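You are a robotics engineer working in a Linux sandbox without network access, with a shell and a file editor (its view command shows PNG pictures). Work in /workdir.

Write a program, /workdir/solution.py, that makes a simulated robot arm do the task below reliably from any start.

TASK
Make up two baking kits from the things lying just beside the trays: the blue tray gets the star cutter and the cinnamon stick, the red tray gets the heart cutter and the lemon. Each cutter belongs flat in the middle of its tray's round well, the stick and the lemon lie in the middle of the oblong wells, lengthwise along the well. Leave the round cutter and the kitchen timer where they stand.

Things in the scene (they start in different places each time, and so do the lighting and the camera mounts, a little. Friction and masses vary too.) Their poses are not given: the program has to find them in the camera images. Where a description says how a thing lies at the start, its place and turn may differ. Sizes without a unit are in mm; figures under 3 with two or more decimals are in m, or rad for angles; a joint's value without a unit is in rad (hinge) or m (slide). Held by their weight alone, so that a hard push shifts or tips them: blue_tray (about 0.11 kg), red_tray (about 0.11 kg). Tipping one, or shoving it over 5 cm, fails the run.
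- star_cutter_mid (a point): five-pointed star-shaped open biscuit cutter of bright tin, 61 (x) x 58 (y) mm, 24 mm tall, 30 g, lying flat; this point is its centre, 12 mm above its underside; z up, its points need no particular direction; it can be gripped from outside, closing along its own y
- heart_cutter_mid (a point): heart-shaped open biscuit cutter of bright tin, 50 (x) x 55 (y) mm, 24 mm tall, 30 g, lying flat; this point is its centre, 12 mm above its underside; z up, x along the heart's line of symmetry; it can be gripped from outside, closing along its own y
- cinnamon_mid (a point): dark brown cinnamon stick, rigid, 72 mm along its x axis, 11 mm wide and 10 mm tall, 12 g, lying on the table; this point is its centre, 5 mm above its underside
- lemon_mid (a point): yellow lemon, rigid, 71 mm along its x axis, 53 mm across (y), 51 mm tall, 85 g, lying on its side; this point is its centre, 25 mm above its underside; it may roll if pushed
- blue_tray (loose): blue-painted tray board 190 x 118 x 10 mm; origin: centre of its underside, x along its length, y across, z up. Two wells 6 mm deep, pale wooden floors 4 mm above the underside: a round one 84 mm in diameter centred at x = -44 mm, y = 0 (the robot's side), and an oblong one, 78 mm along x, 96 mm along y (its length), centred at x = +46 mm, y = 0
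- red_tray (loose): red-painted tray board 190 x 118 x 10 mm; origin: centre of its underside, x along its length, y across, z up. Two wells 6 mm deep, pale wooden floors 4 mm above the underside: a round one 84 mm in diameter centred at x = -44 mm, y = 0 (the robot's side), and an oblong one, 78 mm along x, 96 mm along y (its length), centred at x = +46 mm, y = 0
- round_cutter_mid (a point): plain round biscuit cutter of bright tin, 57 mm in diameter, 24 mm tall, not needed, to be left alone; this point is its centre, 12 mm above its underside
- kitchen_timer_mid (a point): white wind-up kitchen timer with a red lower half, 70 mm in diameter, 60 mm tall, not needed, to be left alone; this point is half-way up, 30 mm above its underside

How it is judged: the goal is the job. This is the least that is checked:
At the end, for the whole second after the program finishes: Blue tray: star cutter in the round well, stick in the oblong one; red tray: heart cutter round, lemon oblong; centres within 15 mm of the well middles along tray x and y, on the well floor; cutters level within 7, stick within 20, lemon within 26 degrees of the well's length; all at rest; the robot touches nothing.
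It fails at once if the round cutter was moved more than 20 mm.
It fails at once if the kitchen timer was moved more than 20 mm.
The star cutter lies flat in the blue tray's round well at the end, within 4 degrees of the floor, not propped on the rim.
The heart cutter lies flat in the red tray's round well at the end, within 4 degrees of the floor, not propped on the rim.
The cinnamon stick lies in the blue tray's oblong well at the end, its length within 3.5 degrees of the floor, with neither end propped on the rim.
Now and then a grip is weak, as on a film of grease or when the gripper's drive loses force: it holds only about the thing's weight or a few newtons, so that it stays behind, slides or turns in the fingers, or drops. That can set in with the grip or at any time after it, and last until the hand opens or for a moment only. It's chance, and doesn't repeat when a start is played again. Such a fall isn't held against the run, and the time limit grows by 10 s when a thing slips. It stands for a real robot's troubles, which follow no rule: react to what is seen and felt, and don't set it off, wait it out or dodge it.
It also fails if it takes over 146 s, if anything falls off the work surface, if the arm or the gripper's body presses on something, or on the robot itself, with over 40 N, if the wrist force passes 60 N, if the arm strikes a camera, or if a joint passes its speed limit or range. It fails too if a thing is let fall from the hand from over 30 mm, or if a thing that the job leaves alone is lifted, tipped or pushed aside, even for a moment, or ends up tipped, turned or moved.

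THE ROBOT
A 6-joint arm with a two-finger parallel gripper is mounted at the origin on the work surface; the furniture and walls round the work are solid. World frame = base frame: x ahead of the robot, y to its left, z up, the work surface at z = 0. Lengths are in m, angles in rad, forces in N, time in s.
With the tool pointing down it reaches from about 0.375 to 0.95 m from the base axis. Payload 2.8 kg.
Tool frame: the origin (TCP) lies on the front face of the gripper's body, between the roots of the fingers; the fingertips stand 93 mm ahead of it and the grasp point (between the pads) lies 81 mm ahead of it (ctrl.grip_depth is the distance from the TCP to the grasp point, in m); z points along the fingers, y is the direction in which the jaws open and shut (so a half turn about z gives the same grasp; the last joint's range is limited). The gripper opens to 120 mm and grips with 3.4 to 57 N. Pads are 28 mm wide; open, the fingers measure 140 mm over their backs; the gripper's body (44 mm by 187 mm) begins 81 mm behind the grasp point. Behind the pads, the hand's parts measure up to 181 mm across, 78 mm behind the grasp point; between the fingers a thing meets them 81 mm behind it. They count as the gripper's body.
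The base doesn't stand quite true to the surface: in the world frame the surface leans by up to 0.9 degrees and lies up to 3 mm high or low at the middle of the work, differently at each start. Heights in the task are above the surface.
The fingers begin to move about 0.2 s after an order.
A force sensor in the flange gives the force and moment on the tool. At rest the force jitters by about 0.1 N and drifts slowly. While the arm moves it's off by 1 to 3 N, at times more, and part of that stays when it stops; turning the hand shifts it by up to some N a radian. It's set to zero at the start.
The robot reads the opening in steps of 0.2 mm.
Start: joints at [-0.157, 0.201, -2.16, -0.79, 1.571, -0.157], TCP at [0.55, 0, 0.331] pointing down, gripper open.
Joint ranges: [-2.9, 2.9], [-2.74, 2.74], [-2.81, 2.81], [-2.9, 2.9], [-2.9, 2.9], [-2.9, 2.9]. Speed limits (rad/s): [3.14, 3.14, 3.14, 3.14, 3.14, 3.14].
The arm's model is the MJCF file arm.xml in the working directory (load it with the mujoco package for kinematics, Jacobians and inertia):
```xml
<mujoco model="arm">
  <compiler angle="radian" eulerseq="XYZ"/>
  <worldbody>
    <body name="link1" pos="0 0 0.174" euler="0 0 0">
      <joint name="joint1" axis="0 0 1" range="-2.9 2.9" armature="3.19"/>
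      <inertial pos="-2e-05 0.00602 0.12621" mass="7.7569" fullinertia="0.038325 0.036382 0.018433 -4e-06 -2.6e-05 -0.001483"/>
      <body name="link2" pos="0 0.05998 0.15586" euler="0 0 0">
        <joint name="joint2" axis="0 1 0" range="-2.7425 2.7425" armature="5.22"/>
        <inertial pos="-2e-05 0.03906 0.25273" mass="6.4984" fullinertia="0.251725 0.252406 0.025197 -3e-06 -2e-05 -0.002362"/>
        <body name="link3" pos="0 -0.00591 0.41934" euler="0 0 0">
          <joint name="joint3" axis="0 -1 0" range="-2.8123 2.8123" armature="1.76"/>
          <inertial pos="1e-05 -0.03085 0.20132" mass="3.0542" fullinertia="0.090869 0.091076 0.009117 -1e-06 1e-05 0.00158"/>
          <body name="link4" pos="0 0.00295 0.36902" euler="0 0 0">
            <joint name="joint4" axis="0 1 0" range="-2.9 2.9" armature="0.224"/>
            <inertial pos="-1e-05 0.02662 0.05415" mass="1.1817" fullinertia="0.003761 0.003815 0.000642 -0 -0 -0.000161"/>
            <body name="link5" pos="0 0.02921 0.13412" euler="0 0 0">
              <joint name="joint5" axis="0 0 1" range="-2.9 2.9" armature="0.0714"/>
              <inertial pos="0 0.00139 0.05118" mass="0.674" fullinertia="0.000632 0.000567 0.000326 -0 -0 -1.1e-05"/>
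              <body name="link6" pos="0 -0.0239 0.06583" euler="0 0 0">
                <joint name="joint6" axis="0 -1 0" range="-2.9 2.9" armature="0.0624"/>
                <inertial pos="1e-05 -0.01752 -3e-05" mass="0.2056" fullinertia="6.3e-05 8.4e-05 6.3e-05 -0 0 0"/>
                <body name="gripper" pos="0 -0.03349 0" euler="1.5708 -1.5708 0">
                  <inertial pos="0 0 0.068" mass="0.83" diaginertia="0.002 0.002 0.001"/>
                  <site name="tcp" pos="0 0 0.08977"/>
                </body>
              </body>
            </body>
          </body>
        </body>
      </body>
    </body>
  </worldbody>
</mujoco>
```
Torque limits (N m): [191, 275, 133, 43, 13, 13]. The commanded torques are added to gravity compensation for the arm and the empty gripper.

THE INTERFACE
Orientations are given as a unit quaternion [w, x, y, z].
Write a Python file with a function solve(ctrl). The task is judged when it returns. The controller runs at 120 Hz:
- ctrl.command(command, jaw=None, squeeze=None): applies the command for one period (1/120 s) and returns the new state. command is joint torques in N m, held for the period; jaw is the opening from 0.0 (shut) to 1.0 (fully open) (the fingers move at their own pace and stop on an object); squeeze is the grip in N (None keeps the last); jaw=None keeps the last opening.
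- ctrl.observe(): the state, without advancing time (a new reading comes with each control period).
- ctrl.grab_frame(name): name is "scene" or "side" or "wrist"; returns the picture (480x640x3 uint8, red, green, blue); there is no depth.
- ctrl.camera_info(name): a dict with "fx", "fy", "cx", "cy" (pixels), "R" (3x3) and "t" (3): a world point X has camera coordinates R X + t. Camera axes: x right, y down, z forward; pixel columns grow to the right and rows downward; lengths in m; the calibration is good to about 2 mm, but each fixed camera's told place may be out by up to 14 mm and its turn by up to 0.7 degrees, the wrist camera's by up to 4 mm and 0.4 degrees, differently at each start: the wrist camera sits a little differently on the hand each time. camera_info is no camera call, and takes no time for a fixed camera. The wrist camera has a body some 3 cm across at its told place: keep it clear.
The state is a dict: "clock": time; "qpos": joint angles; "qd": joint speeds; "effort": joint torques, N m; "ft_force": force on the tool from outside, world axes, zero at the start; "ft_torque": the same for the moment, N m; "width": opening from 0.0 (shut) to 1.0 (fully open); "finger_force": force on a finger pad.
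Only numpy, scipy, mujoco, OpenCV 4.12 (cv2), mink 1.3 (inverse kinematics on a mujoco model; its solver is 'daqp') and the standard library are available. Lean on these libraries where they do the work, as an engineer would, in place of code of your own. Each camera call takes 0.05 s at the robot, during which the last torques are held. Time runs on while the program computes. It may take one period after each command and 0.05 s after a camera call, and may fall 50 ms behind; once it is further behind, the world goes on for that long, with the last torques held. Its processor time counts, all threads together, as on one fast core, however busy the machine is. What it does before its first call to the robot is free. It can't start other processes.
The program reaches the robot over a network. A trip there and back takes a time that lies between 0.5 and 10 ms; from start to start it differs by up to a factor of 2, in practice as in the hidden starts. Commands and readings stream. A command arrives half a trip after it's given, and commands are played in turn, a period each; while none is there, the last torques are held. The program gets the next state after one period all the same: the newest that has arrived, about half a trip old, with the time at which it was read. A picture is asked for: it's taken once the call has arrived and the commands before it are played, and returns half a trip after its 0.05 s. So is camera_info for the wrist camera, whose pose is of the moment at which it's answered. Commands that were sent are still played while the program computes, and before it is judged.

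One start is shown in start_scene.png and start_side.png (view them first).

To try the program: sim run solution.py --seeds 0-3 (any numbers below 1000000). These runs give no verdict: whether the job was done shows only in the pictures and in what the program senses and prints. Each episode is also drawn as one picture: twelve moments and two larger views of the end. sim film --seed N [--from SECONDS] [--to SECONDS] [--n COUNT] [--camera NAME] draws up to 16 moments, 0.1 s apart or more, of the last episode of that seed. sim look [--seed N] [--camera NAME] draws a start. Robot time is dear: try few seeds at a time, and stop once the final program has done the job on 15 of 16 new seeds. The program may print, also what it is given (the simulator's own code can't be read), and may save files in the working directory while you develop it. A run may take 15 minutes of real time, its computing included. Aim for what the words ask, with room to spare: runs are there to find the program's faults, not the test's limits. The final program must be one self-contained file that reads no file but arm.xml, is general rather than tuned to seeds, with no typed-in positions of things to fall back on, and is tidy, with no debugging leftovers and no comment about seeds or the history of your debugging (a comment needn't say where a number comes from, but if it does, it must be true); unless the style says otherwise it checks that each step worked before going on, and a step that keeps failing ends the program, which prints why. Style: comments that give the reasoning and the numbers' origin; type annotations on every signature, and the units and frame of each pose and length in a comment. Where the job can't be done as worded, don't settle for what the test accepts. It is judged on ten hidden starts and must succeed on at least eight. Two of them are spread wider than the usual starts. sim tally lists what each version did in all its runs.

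View /workdir/start_scene.png

View /workdir/start_side.png

```bash
cd /workdir; ls -la; sim --help; sim run --help; sim look --help; sim film --help; nproc; python3 --version
```

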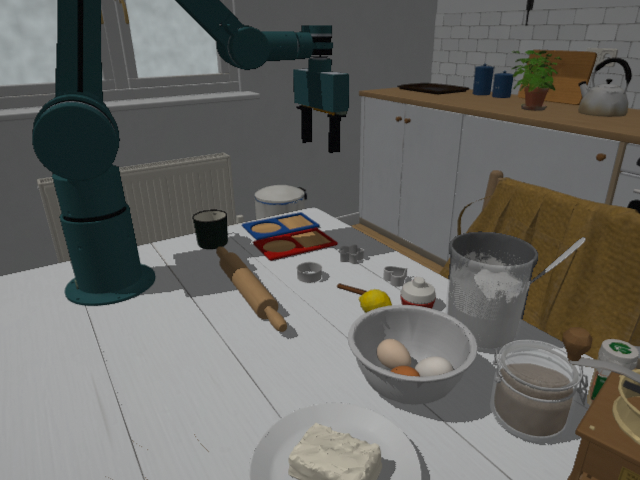

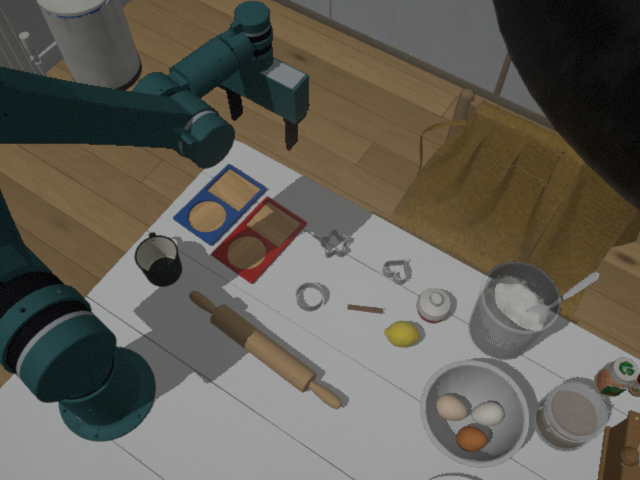

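```text
total 820
drwxr-xr-x  3 agent agent   4096 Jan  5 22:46 .
drwxr-xr-x 23 root  root    4096 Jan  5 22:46 ..
-rw-r--r--  1 agent agent   2091 Jan  1  1970 arm.xml
drwxr-xr-x  2 agent agent   4096 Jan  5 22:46 pics
-rw-r--r--  1 agent agent 378336 Jan  1  1970 start_scene.png
-rw-r--r--  1 agent agent 438321 Jan  1  1970 start_side.png
usage: sim [-h] {run,look,film,tally} ...

positional arguments:
  {run,look,film,tally}

options:
  -h, --help            show this help message and exit
usage: sim run [-h] [--seeds SEEDS] [--film] program

positional arguments:
  program

options:
  -h, --help     show this help message and exit
  --seeds SEEDS
  --film
usage: sim look [-h] [--seed SEED] [--camera CAMERA]

options:
  -h, --help       show this help message and exit
  --seed SEED
  --camera CAMERA
usage: sim film [-h] [--seed SEED] [--from START] [--to STOP] [--n N]
                [--camera CAMERA]

options:
  -h, --help       show this help message and exit
  --seed SEED
  --from START
  --to STOP
  --n N
  --camera CAMERA
4
Python 3.13.15
```

```bash
cd /workdir; for s in 1 2 3 4 5 6; do sim look --seed $s --camera side; done; sim look --seed 1 --camera wrist; ls pics; sim tally
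```

```text
picture: /workdir/pics/look_1.png
picture: /workdir/pics/look_2.png
picture: /workdir/pics/look_3.png
picture: /workdir/pics/look_4.png
picture: /workdir/pics/look_5.png
picture: /workdir/pics/look_6.png
picture: /workdir/pics/look_7.png
look_1.png
look_2.png
look_3.png
look_4.png
look_5.png
look_6.png
look_7.png
no runs yet
```

```bash
cd /workdir; python3 -c "
import cv2,numpy as np
I=[cv2.imread(f'pics/look_{i}.png') for i in range(1,7)]
print(I[0].shape)
cv2.imwrite('pics/m.png',np.vstack([np.hstack(I[:3]),np.hstack(I[3:])]))"
```

View /workdir/pics/m.png

View /workdir/pics/look_7.png

```text
(480, 640, 3)
```

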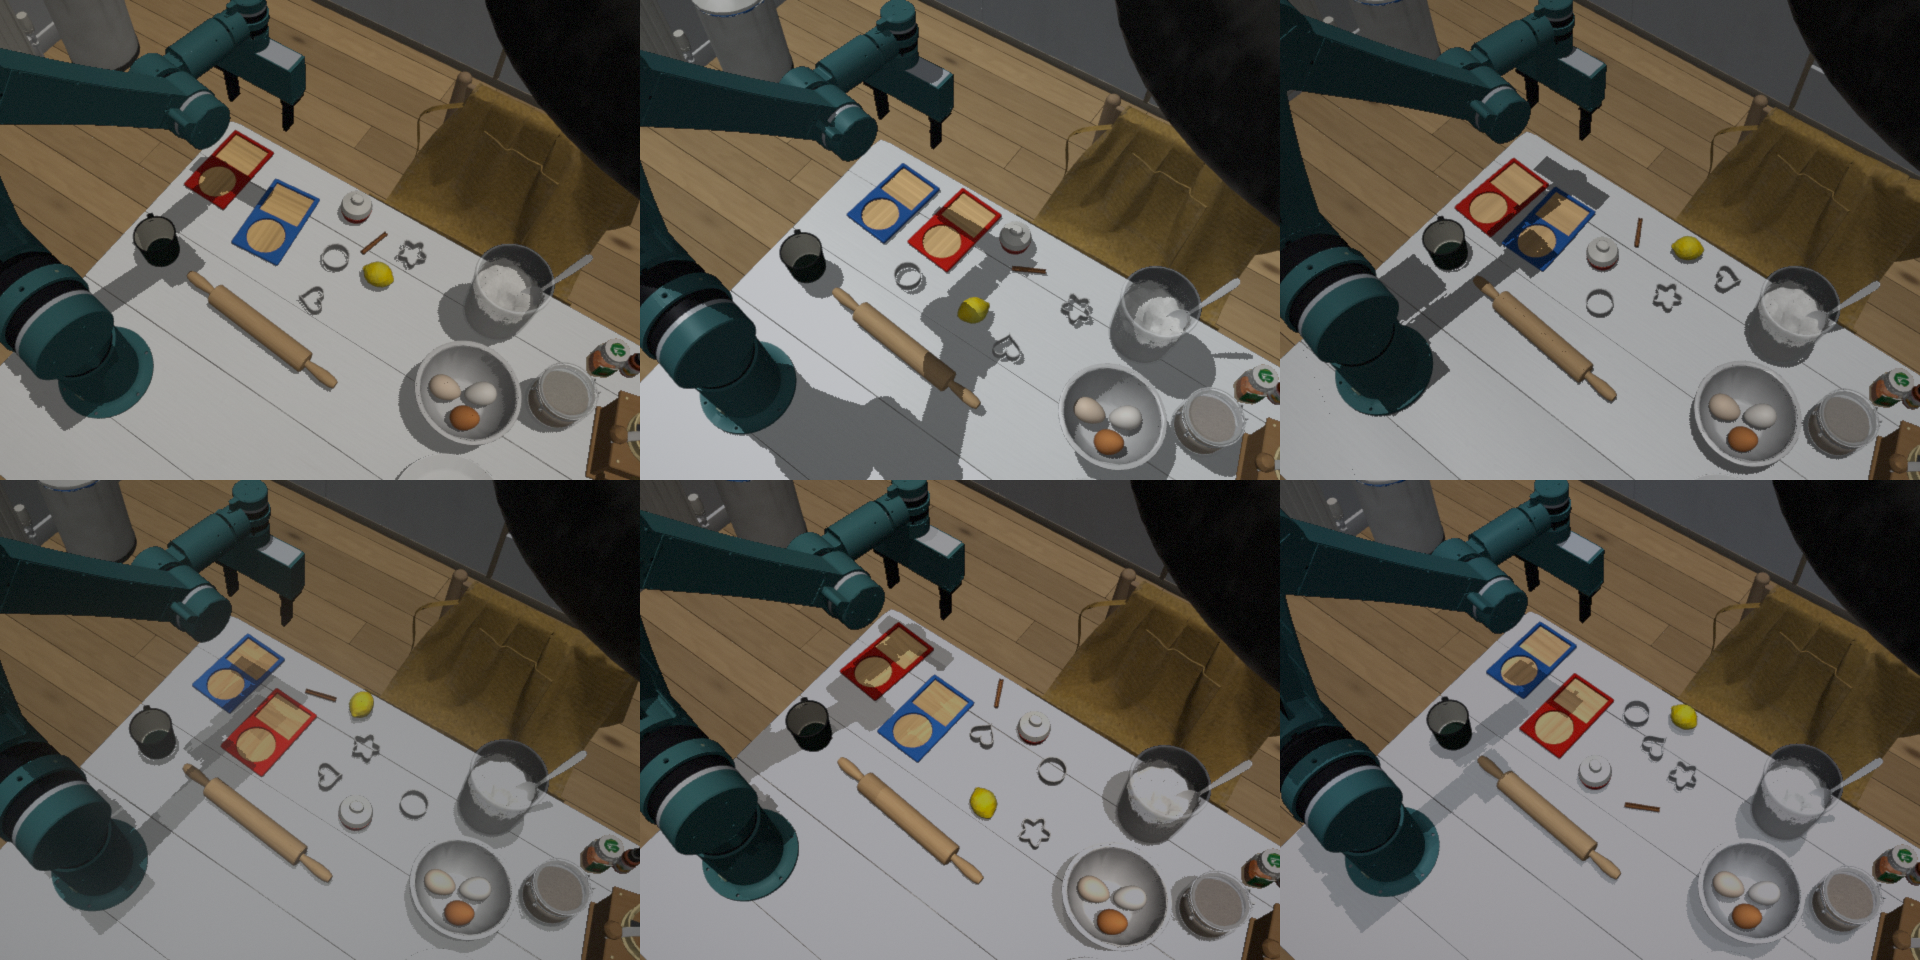

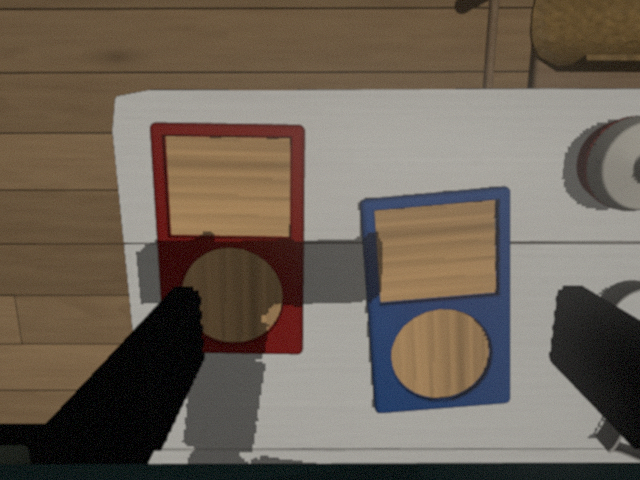

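```bash
cd /workdir; mkdir -p data; cat > probe.py <<'E'
import numpy as np, mujoco, cv2, pickle
np.set_printoptions(precision=4,suppress=True,linewidth=160)
def solve(ctrl):
    m=mujoco.MjModel.from_xml_path('arm.xml'); d=mujoco.MjData(m)
    s=ctrl.observe(); print(s, ctrl.grip_depth, [a for a in dir(ctrl) if a[0]!='_'])
    d.qpos[:]=s['qpos']; mujoco.mj_forward(m,d)
    p=d.site_xpos[0].copy(); R=d.site_xmat[0].reshape(3,3).copy(); print(p,R)
    out={}
    for n in ['scene','side','wrist']:
        c=ctrl.camera_info(n); Rc=np.array(c['R']); C=-Rc.T@np.array(c['t'])
        print(n,c,C); out[n]=(c,ctrl.grab_frame(n))
    print(R.T@(C-p), R.T@Rc.T)
    for i in range(120):
        s=ctrl.command(np.zeros(6),jaw=0.0)
        if i%10==0: print(s['clock'],s['qpos'],s['qd'],s['width'],s['finger_force'])
    pickle.dump(out,open('data/p.pkl','wb'))
E
sim run probe.py --seeds 1
```

```text
seed 1: ran (2.45 s)
  peaks (forces smoothed over 0.04 s; joint_speed as a share of its limit): {'wrist_N': 0.58, 'joint_speed': 0.01}
  printed:
    {'clock': 0.0, 'qpos': array([-0.1574,  0.2054, -2.1666, -0.7863,  1.5708, -0.1574]), 'qd': array([-0.0005,  0.0005, -0.0022, -0.0001,  0.0028,  0.0021]), 'effort': array([ -0.0334, -23.015 ,  15.0706,  -3.6048,   0.0222,   0.0195]), 'ft_force': array([0., 0., 0.]), 'ft_torque': array([0.0059, 0.004 , 0.0022]), 'finger_force': 0.0, 'width': 1.0003331112591605} 0.0814 ['IKError', 'camera_info', 'command', 'grab_frame', 'grip_depth', 'observe']
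    [0.5469 0.0005 0.3253] [[ 0.9999  0.     -0.0147]
     [ 0.     -1.      0.0023]
     [-0.0147 -0.0023 -0.9999]]
    scene {'fx': 477.2000785671857, 'fy': 477.2000785671857, 'cx': 324.73331761784794, 'cy': 242.76711400205627, 'R': array([[ 0.8599, -0.5103, -0.0137],
           [-0.2199, -0.346 , -0.9121],
           [ 0.4607,  0.7873, -0.4097]]), 't': array([-0.487 ,  0.0834,  1.0525])} [-0.0478 -1.0483  0.5007]
    side {'fx': 644.0790817253602, 'fy': 644.0790817253602, 'cx': 315.55700569732255, 'cy': 251.4739214718449, 'R': array([[ 0.5575, -0.8301, -0.0113],
           [-0.7435, -0.4932, -0.4517],
           [ 0.3694,  0.2603, -0.8921]]), 't': array([-0.4156,  0.23  ,  1.2589])} [-0.0623 -0.5592  1.2223]
    wrist {'fx': 501.7693630131265, 'fy': 501.7693630131265, 'cx': 318.1271203019539, 'cy': 242.90274997190568, 'R': array([[-0.0011, -1.    , -0.0025],
           [-0.9663,  0.0004,  0.2576],
           [-0.2576,  0.0027, -0.9663]]), 't': array([0.0252, 0.4943, 0.5386])} [0.6164 0.0235 0.3931]
    [ 0.0685 -0.0232 -0.0688] [[-0.0011 -0.9699 -0.2433]
     [ 1.     -0.001  -0.0005]
     [ 0.0002 -0.2433  0.9699]]
    0.1583 [-0.1574  0.2055 -2.1667 -0.7862  1.5708 -0.1574] [-0.0002  0.0003  0.0023  0.0026  0.0009  0.0009] 1.0003331112591605 0.0
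    0.2417 [-0.1574  0.2055 -2.1668 -0.7861  1.5708 -0.1574] [-0.0011 -0.0017  0.0007 -0.0008  0.0017 -0.0006] 1.0003331112591605 0.0
    0.325 [-0.1574  0.2055 -2.1667 -0.7861  1.5708 -0.1574] [-0.0015  0.0013  0.001  -0.0001  0.0008 -0.0032] 1.0003331112591605 0.0
    0.4083 [-0.1574  0.2055 -2.1668 -0.7861  1.5708 -0.1574] [ 0.0016  0.0005  0.0001 -0.001  -0.0021  0.0016] 0.9343770819453696 0.0
    0.4917 [-0.1574  0.2055 -2.1668 -0.7861  1.5708 -0.1574] [ 0.0003 -0.     -0.0017 -0.0005  0.001   0.0028] 0.7612425049966689 0.0
    0.575 [-0.1574  0.2055 -2.1668 -0.7861  1.5708 -0.1574] [ 0.0004  0.0007  0.0001  0.0011  0.0004 -0.0017] 0.5661225849433711 0.0
    0.6583 [-0.1574  0.2055 -2.1668 -0.7861  1.5708 -0.1574] [-0.0003 -0.0023  0.0001  0.0004 -0.0011 -0.0024] 0.36962858094603596 0.0
    0.7417 [-0.1574  0.2055 -2.1668 -0.7861  1.5708 -0.1574] [-0.0008  0.0012 -0.0007  0.0004 -0.0031  0.0002] 0.17038640906062624 0.0
    0.825 [-0.1574  0.2055 -2.1668 -0.7861  1.5708 -0.1574] [ 0.001  -0.      0.0014  0.      0.0014  0.0003] 0.0329780146568954 0.0
    0.9083 [-0.1574  0.2055 -2.1668 -0.7861  1.5708 -0.1574] [ 0.0026 -0.0011 -0.0001 -0.0025 -0.0004  0.0008] 0.005496335776149233 0.0
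    0.9917 [-0.1574  0.2055 -2.1668 -0.7861  1.5708 -0.1574] [ 0.0031  0.0006 -0.0029  0.0001 -0.0012  0.0003] 0.004122251832111925 0.0
    1.075 [-0.1574  0.2055 -2.1668 -0.7861  1.5708 -0.1574] [-0.0002  0.0003  0.0005 -0.0016 -0.0005  0.0011] 0.004122251832111925 0.0
seed 1 drawn, picture: /workdir/pics/film_1_1.png
1 run
```

```bash
cd /workdir; cat > t.py <<'E'
import pickle,cv2,numpy as np
o=pickle.load(open('data/p.pkl','rb'))
def ray(c,u,v):
    R=c['R'];return -R.T@c['t'],R.T@np.array([(u-c['cx'])/c['fx'],(v-c['cy'])/c['fy'],1])
c,im=o['side']
X,Y=np.meshgrid(np.arange(.85,.1,-.001),np.arange(.45,-.85,-.001),indexing='ij')
P=np.stack([X,Y,0*X],-1)@c['R'].T+c['t']
w=cv2.remap(im,(P[...,0]/P[...,2]*c['fx']+c['cx']).astype('f4'),(P[...,1]/P[...,2]*c['fy']+c['cy']).astype('f4'),cv2.INTER_CUBIC)[...,::-1].copy()
for x in np.arange(.2,.85,.1): r=int((.85-x)*1000); cv2.line(w,(0,r),(1300,r),(0,255,0)); cv2.putText(w,'%.1f'%x,(0,r),0,.5,(0,255,255))
for y in np.arange(-.8,.45,.1): r=int((.45-y)*1000); cv2.line(w,(r,0),(r,800),(0,255,0)); cv2.putText(w,'%.1f'%y,(r,15),0,.5,(0,255,255))
a=np.hstack([o['scene'][1],o['side'][1]])[...,::-1]
cv2.imwrite('pics/m.png',np.vstack([w[:,:1280],a]))
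E
python3 t.py
```

View /workdir/pics/m.png

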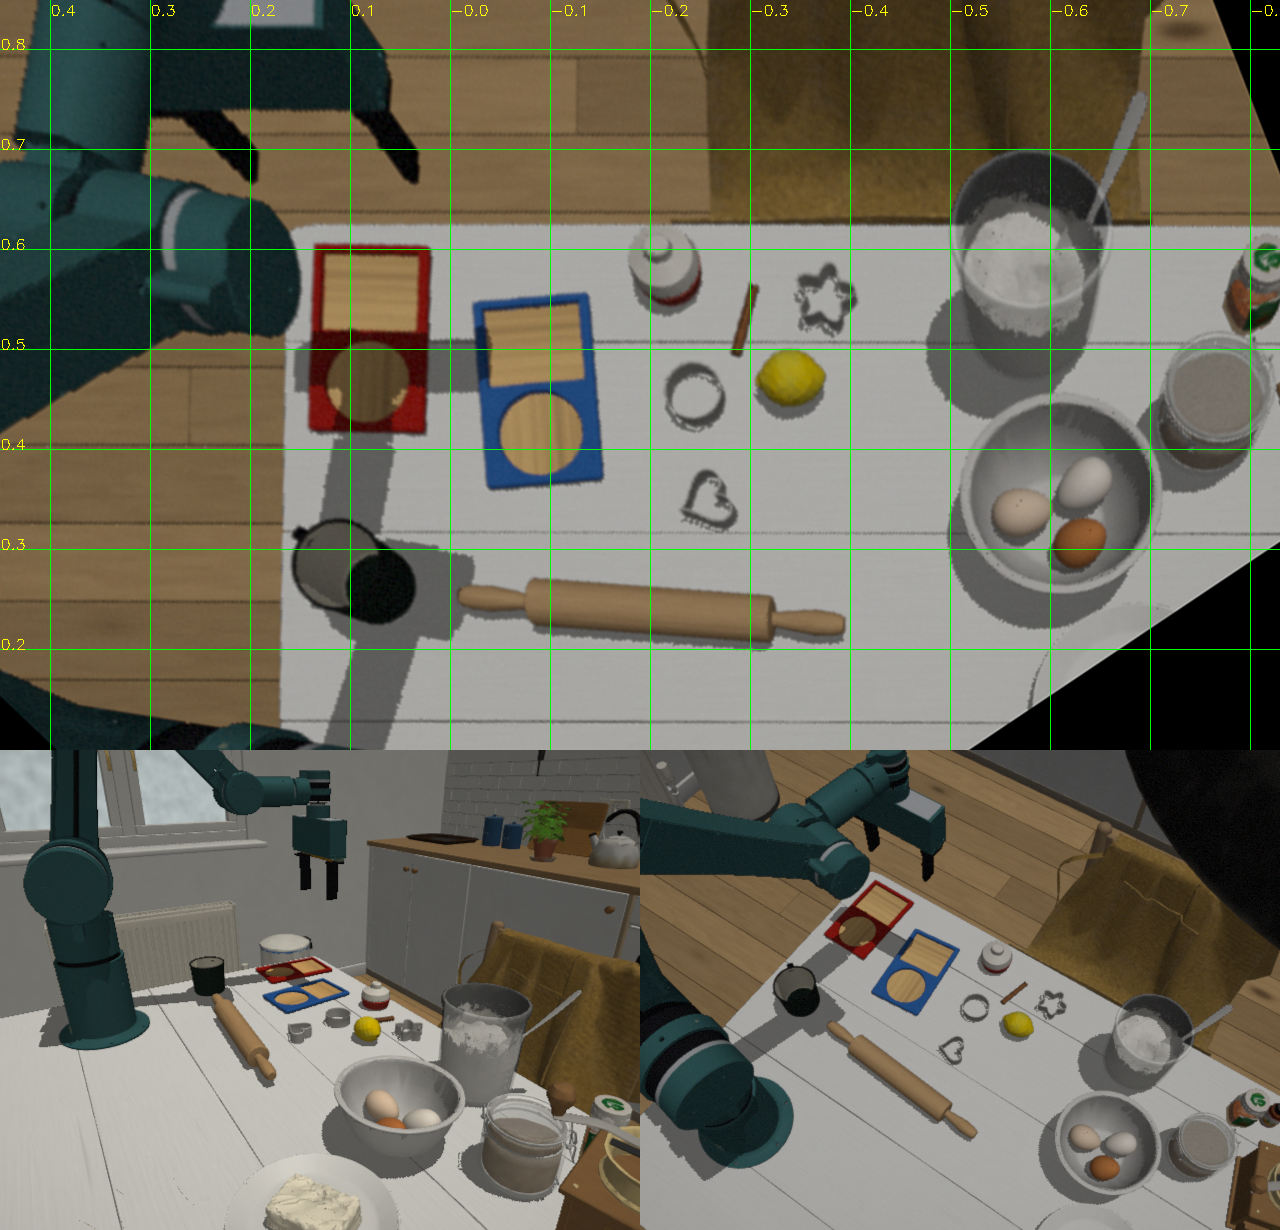

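```bash
cd /workdir; cat > probe.py <<'E'
import numpy as np, mujoco, cv2, pickle, mink, time
from scipy.interpolate import CubicSpline
np.set_printoptions(precision=4,suppress=True,linewidth=160)
DT=1/120
def down(yaw):
    c,s=np.cos(yaw),np.sin(yaw); return np.array([[c,s,0],[s,-c,0],[0,0,-1.]])
class Arm:
    def __init__(s,ctrl):
        s.c=ctrl; s.m=mujoco.MjModel.from_xml_path('arm.xml'); s.d=mujoco.MjData(s.m)
        s.cfg=mink.Configuration(s.m); s.task=mink.FrameTask('tcp','site',1.,1.)
        s.st=ctrl.observe(); s.q=s.st['qpos'].copy(); s.I=np.zeros(6); s.jaw=1.; s.log=[]
        s.p=s.fk(s.q)[0]; s.yaw=0.
    def fk(s,q):
        s.d.qpos[:]=q; mujoco.mj_kinematics(s.m,s.d); return s.d.site_xpos[0].copy(), s.d.site_xmat[0].reshape(3,3).copy()
    def ik(s,p,yaw,q):
        s.cfg.update(q); s.task.set_target(mink.SE3.from_rotation_and_translation(mink.SO3.from_matrix(down(yaw)),p))
        for i in range(20):
            v=mink.solve_ik(s.cfg,[s.task],1.,'daqp',damping=1e-8); s.cfg.integrate_inplace(v,1.)
            if abs(v).max()<1e-4: break
        return s.cfg.q.copy()
    def tick(s,q,qd,qdd):
        s.q=q; d=s.d; d.qpos[:]=q; d.qvel[:]=qd; mujoco.mj_forward(s.m,d); b=d.qfrc_bias.copy(); M=np.zeros((6,6))
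        for i in range(6): mujoco.mj_mulM(s.m,d,M[i],np.eye(6)[i])
        d.qvel[:]=0; mujoco.mj_forward(s.m,d); b-=d.qfrc_bias
        e=q-qd*DT-s.st['qpos']; ed=qd-qdd*DT-s.st['qd']; s.I+=e*DT
        w=18.
        tau=M@(qdd+w*w*e+1.6*w*ed+w*w*4*s.I)+b
        s.st=s.c.command(tau,jaw=s.jaw)
        s.log.append(np.r_[s.st['clock'],q,qd,qdd,s.st['qpos'],s.st['qd'],tau,M@qdd+b,s.st['ft_force'],s.st['width'],s.st['effort']])
    def hold(s,T):
        for i in range(int(T/DT)): s.tick(s.q,np.zeros(6),np.zeros(6))
    def move(s,p,yaw,T,stop=None):
        p=np.array(p); u=np.linspace(0,1,7); Q=[s.q]
        for k in u[1:]: Q.append(s.ik(s.p+(p-s.p)*k,s.yaw+(yaw-s.yaw)*k,Q[-1]))
        sp=CubicSpline(u,Q); n=int(T/DT)
        for i in range(1,n+1):
            t=i/n; a=10*t**3-15*t**4+6*t**5; b=30*t*t*(1-t)**2/T; c=60*t*(1-t)*(1-2*t)/T/T
            if stop: a=t;b=1/T;c=0
            s.tick(sp(a),sp(a,1)*b,sp(a,2)*b*b+sp(a,1)*c)
            if stop and stop(): s.p=s.fk(s.q)[0]; return
        s.p=p; s.yaw=yaw
def solve(ctrl):
    a=Arm(ctrl); V=[]
    def snap(n='wrist'):
        q0=a.st['qpos']; im=ctrl.grab_frame(n); a.hold(.03); c=ctrl.camera_info(n); a.hold(.03); V.append((n,c,im,a.fk(q0),a.fk(a.st['qpos']),a.st['width']))
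    snap('side'); snap('scene'); snap()
    for p,y in [((.47,.04,.28),0),((.47,-.08,.28),0),((.42,-.22,.24),0),((.40,-.35,.24),0),((.52,-.35,.29),0),((.52,-.22,.24),0),((.47,-.28,.29),-1.57),((.48,0,.28),-1.57),((.48,0,.28),1.57)]:
        a.move(p,y,max(1.2,abs(y-a.yaw)*.9)); a.hold(.3); snap()
    a.jaw=0.; a.move((.33,-.2,.2),0,2); a.hold(.3); snap(); snap('side'); snap('scene')
    pickle.dump((V,np.array(a.log)),open('data/s_%d.pkl'%int(V[0][1]['fx']*1000),'wb')); print(int(V[0][1]['fx']*1000))
E
sim run probe.py --seeds 1-4; ls data
```

```text
seed 1: ran (20.46 s)
  peaks (forces smoothed over 0.04 s; joint_speed as a share of its limit): {'wrist_N': 1.84, 'joint_speed': 0.67}
  printed:
    644079
seed 2: ran (20.47 s)
  peaks (forces smoothed over 0.04 s; joint_speed as a share of its limit): {'wrist_N': 1.83, 'joint_speed': 0.67}
  printed:
    644079
seed 3: ran (20.46 s)
  peaks (forces smoothed over 0.04 s; joint_speed as a share of its limit): {'wrist_N': 1.85, 'joint_speed': 0.67}
  printed:
    644079
seed 4: ran (20.46 s)
  peaks (forces smoothed over 0.04 s; joint_speed as a share of its limit): {'wrist_N': 1.84, 'joint_speed': 0.67}
  printed:
    644079
seed 1 drawn, picture: /workdir/pics/film_5_1.png
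seed 2 drawn, picture: /workdir/pics/film_5_2.png
seed 3 drawn, picture: /workdir/pics/film_5_3.png
seed 4 drawn, picture: /workdir/pics/film_5_4.png
4 run
p.pkl
s_644079.pkl
```

```bash
cd /workdir; ls data; cat > t.py <<'E'
import pickle,cv2,numpy as np
np.set_printoptions(precision=4,suppress=True,linewidth=160)
V,L=pickle.load(open('data/s_644079.pkl','rb'))
I=[v[2][...,::-1] for v in V[2:14]]
cv2.imwrite('pics/m.png',np.vstack([np.hstack(I[i:i+3]) for i in (0,3,6,9)]))
for n,c,im,(p,R),(p2,R2),w in V:
    if n=='wrist':
        C=-c['R'].T@c['t']; print(p,(p2-p)*1e3,R2.T@(C-p2),cv2.Rodrigues(R2.T@c['R'].T)[0].ravel())
t=L[:,0];q,qd,qdd,qm,qdm,tau,ff=[L[:,1+6*i:7+6*i] for i in range(7)]
for j in range(6):
    k=abs(qdm[:,j])>.03
    if k.sum()<10: continue
    acc=np.gradient(qdm[:,j])*120
    A=np.c_[np.sign(qdm[:,j]),qdm[:,j],ff[:,j],np.ones(len(t))]
    print(j,np.linalg.lstsq(A[k],tau[k,j],rcond=None)[0],abs(q-qm)[:,j].max())
try:
    import matplotlib; print('mpl')
except Exception as e: print(e)
E
python3 t.py
```

View /workdir/pics/m.png

```text
p.pkl
s_644079.pkl
[0.5468 0.0005 0.325 ] [ 0.0525 -0.0075  0.0909] [ 0.0686 -0.0232 -0.0691] [-0.1924 -0.1929  1.5633]
[0.4699 0.0401 0.2802] [ 0.0008 -0.0012  0.0006] [ 0.0686 -0.0232 -0.0691] [-0.1924 -0.1928  1.5633]
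[ 0.4705 -0.0807  0.281 ] [ 0.1021 -0.0347  0.0466] [ 0.0686 -0.0232 -0.0691] [-0.1924 -0.1929  1.5633]
[ 0.4191 -0.2199  0.2396] [0.0011 0.0012 0.002 ] [ 0.0686 -0.0232 -0.0691] [-0.1924 -0.1928  1.5633]
[ 0.3999 -0.3503  0.2399] [ 0.0013 -0.0025  0.0038] [ 0.0686 -0.0232 -0.0691] [-0.1924 -0.1928  1.5633]
[ 0.5202 -0.3497  0.2898] [-0.0013  0.0031 -0.0068] [ 0.0686 -0.0232 -0.0691] [-0.1924 -0.1928  1.5633]
[ 0.5198 -0.2196  0.24  ] [ 0.0027  0.0028 -0.0017] [ 0.0686 -0.0232 -0.0691] [-0.1924 -0.1929  1.5633]
[ 0.4693 -0.2796  0.2894] [-0.0013 -0.0004 -0.0018] [ 0.0686 -0.0232 -0.0691] [-0.1924 -0.1928  1.5633]
[0.4795 0.0007 0.2814] [-0.0007  0.0015 -0.0014] [ 0.0686 -0.0232 -0.0691] [-0.1924 -0.1928  1.5633]
[ 0.4801 -0.0003  0.2804] [0.0003 0.     0.0015] [ 0.0686 -0.0232 -0.0691] [-0.1924 -0.1928  1.5633]
[ 0.3299 -0.2003  0.2002] [-0.001   0.0017 -0.0004] [ 0.0686 -0.0232 -0.0691] [-0.1924 -0.1928  1.5633]
0 [10.4696  4.4015  1.0754  0.0633] 0.012683502247638603
1 [17.8518  6.6326  1.0563 -0.1649] 0.012757236194377242
2 [ 8.5423  1.3915  1.1797 -0.047 ] 0.017416947047462772
3 [ 3.1351  0.6286  1.8927 -0.0308] 0.047958792009527906
5 [ 0.7953  0.4309  1.1132 -0.0003] 0.05343513070068856
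No module named 'matplotlib'
```

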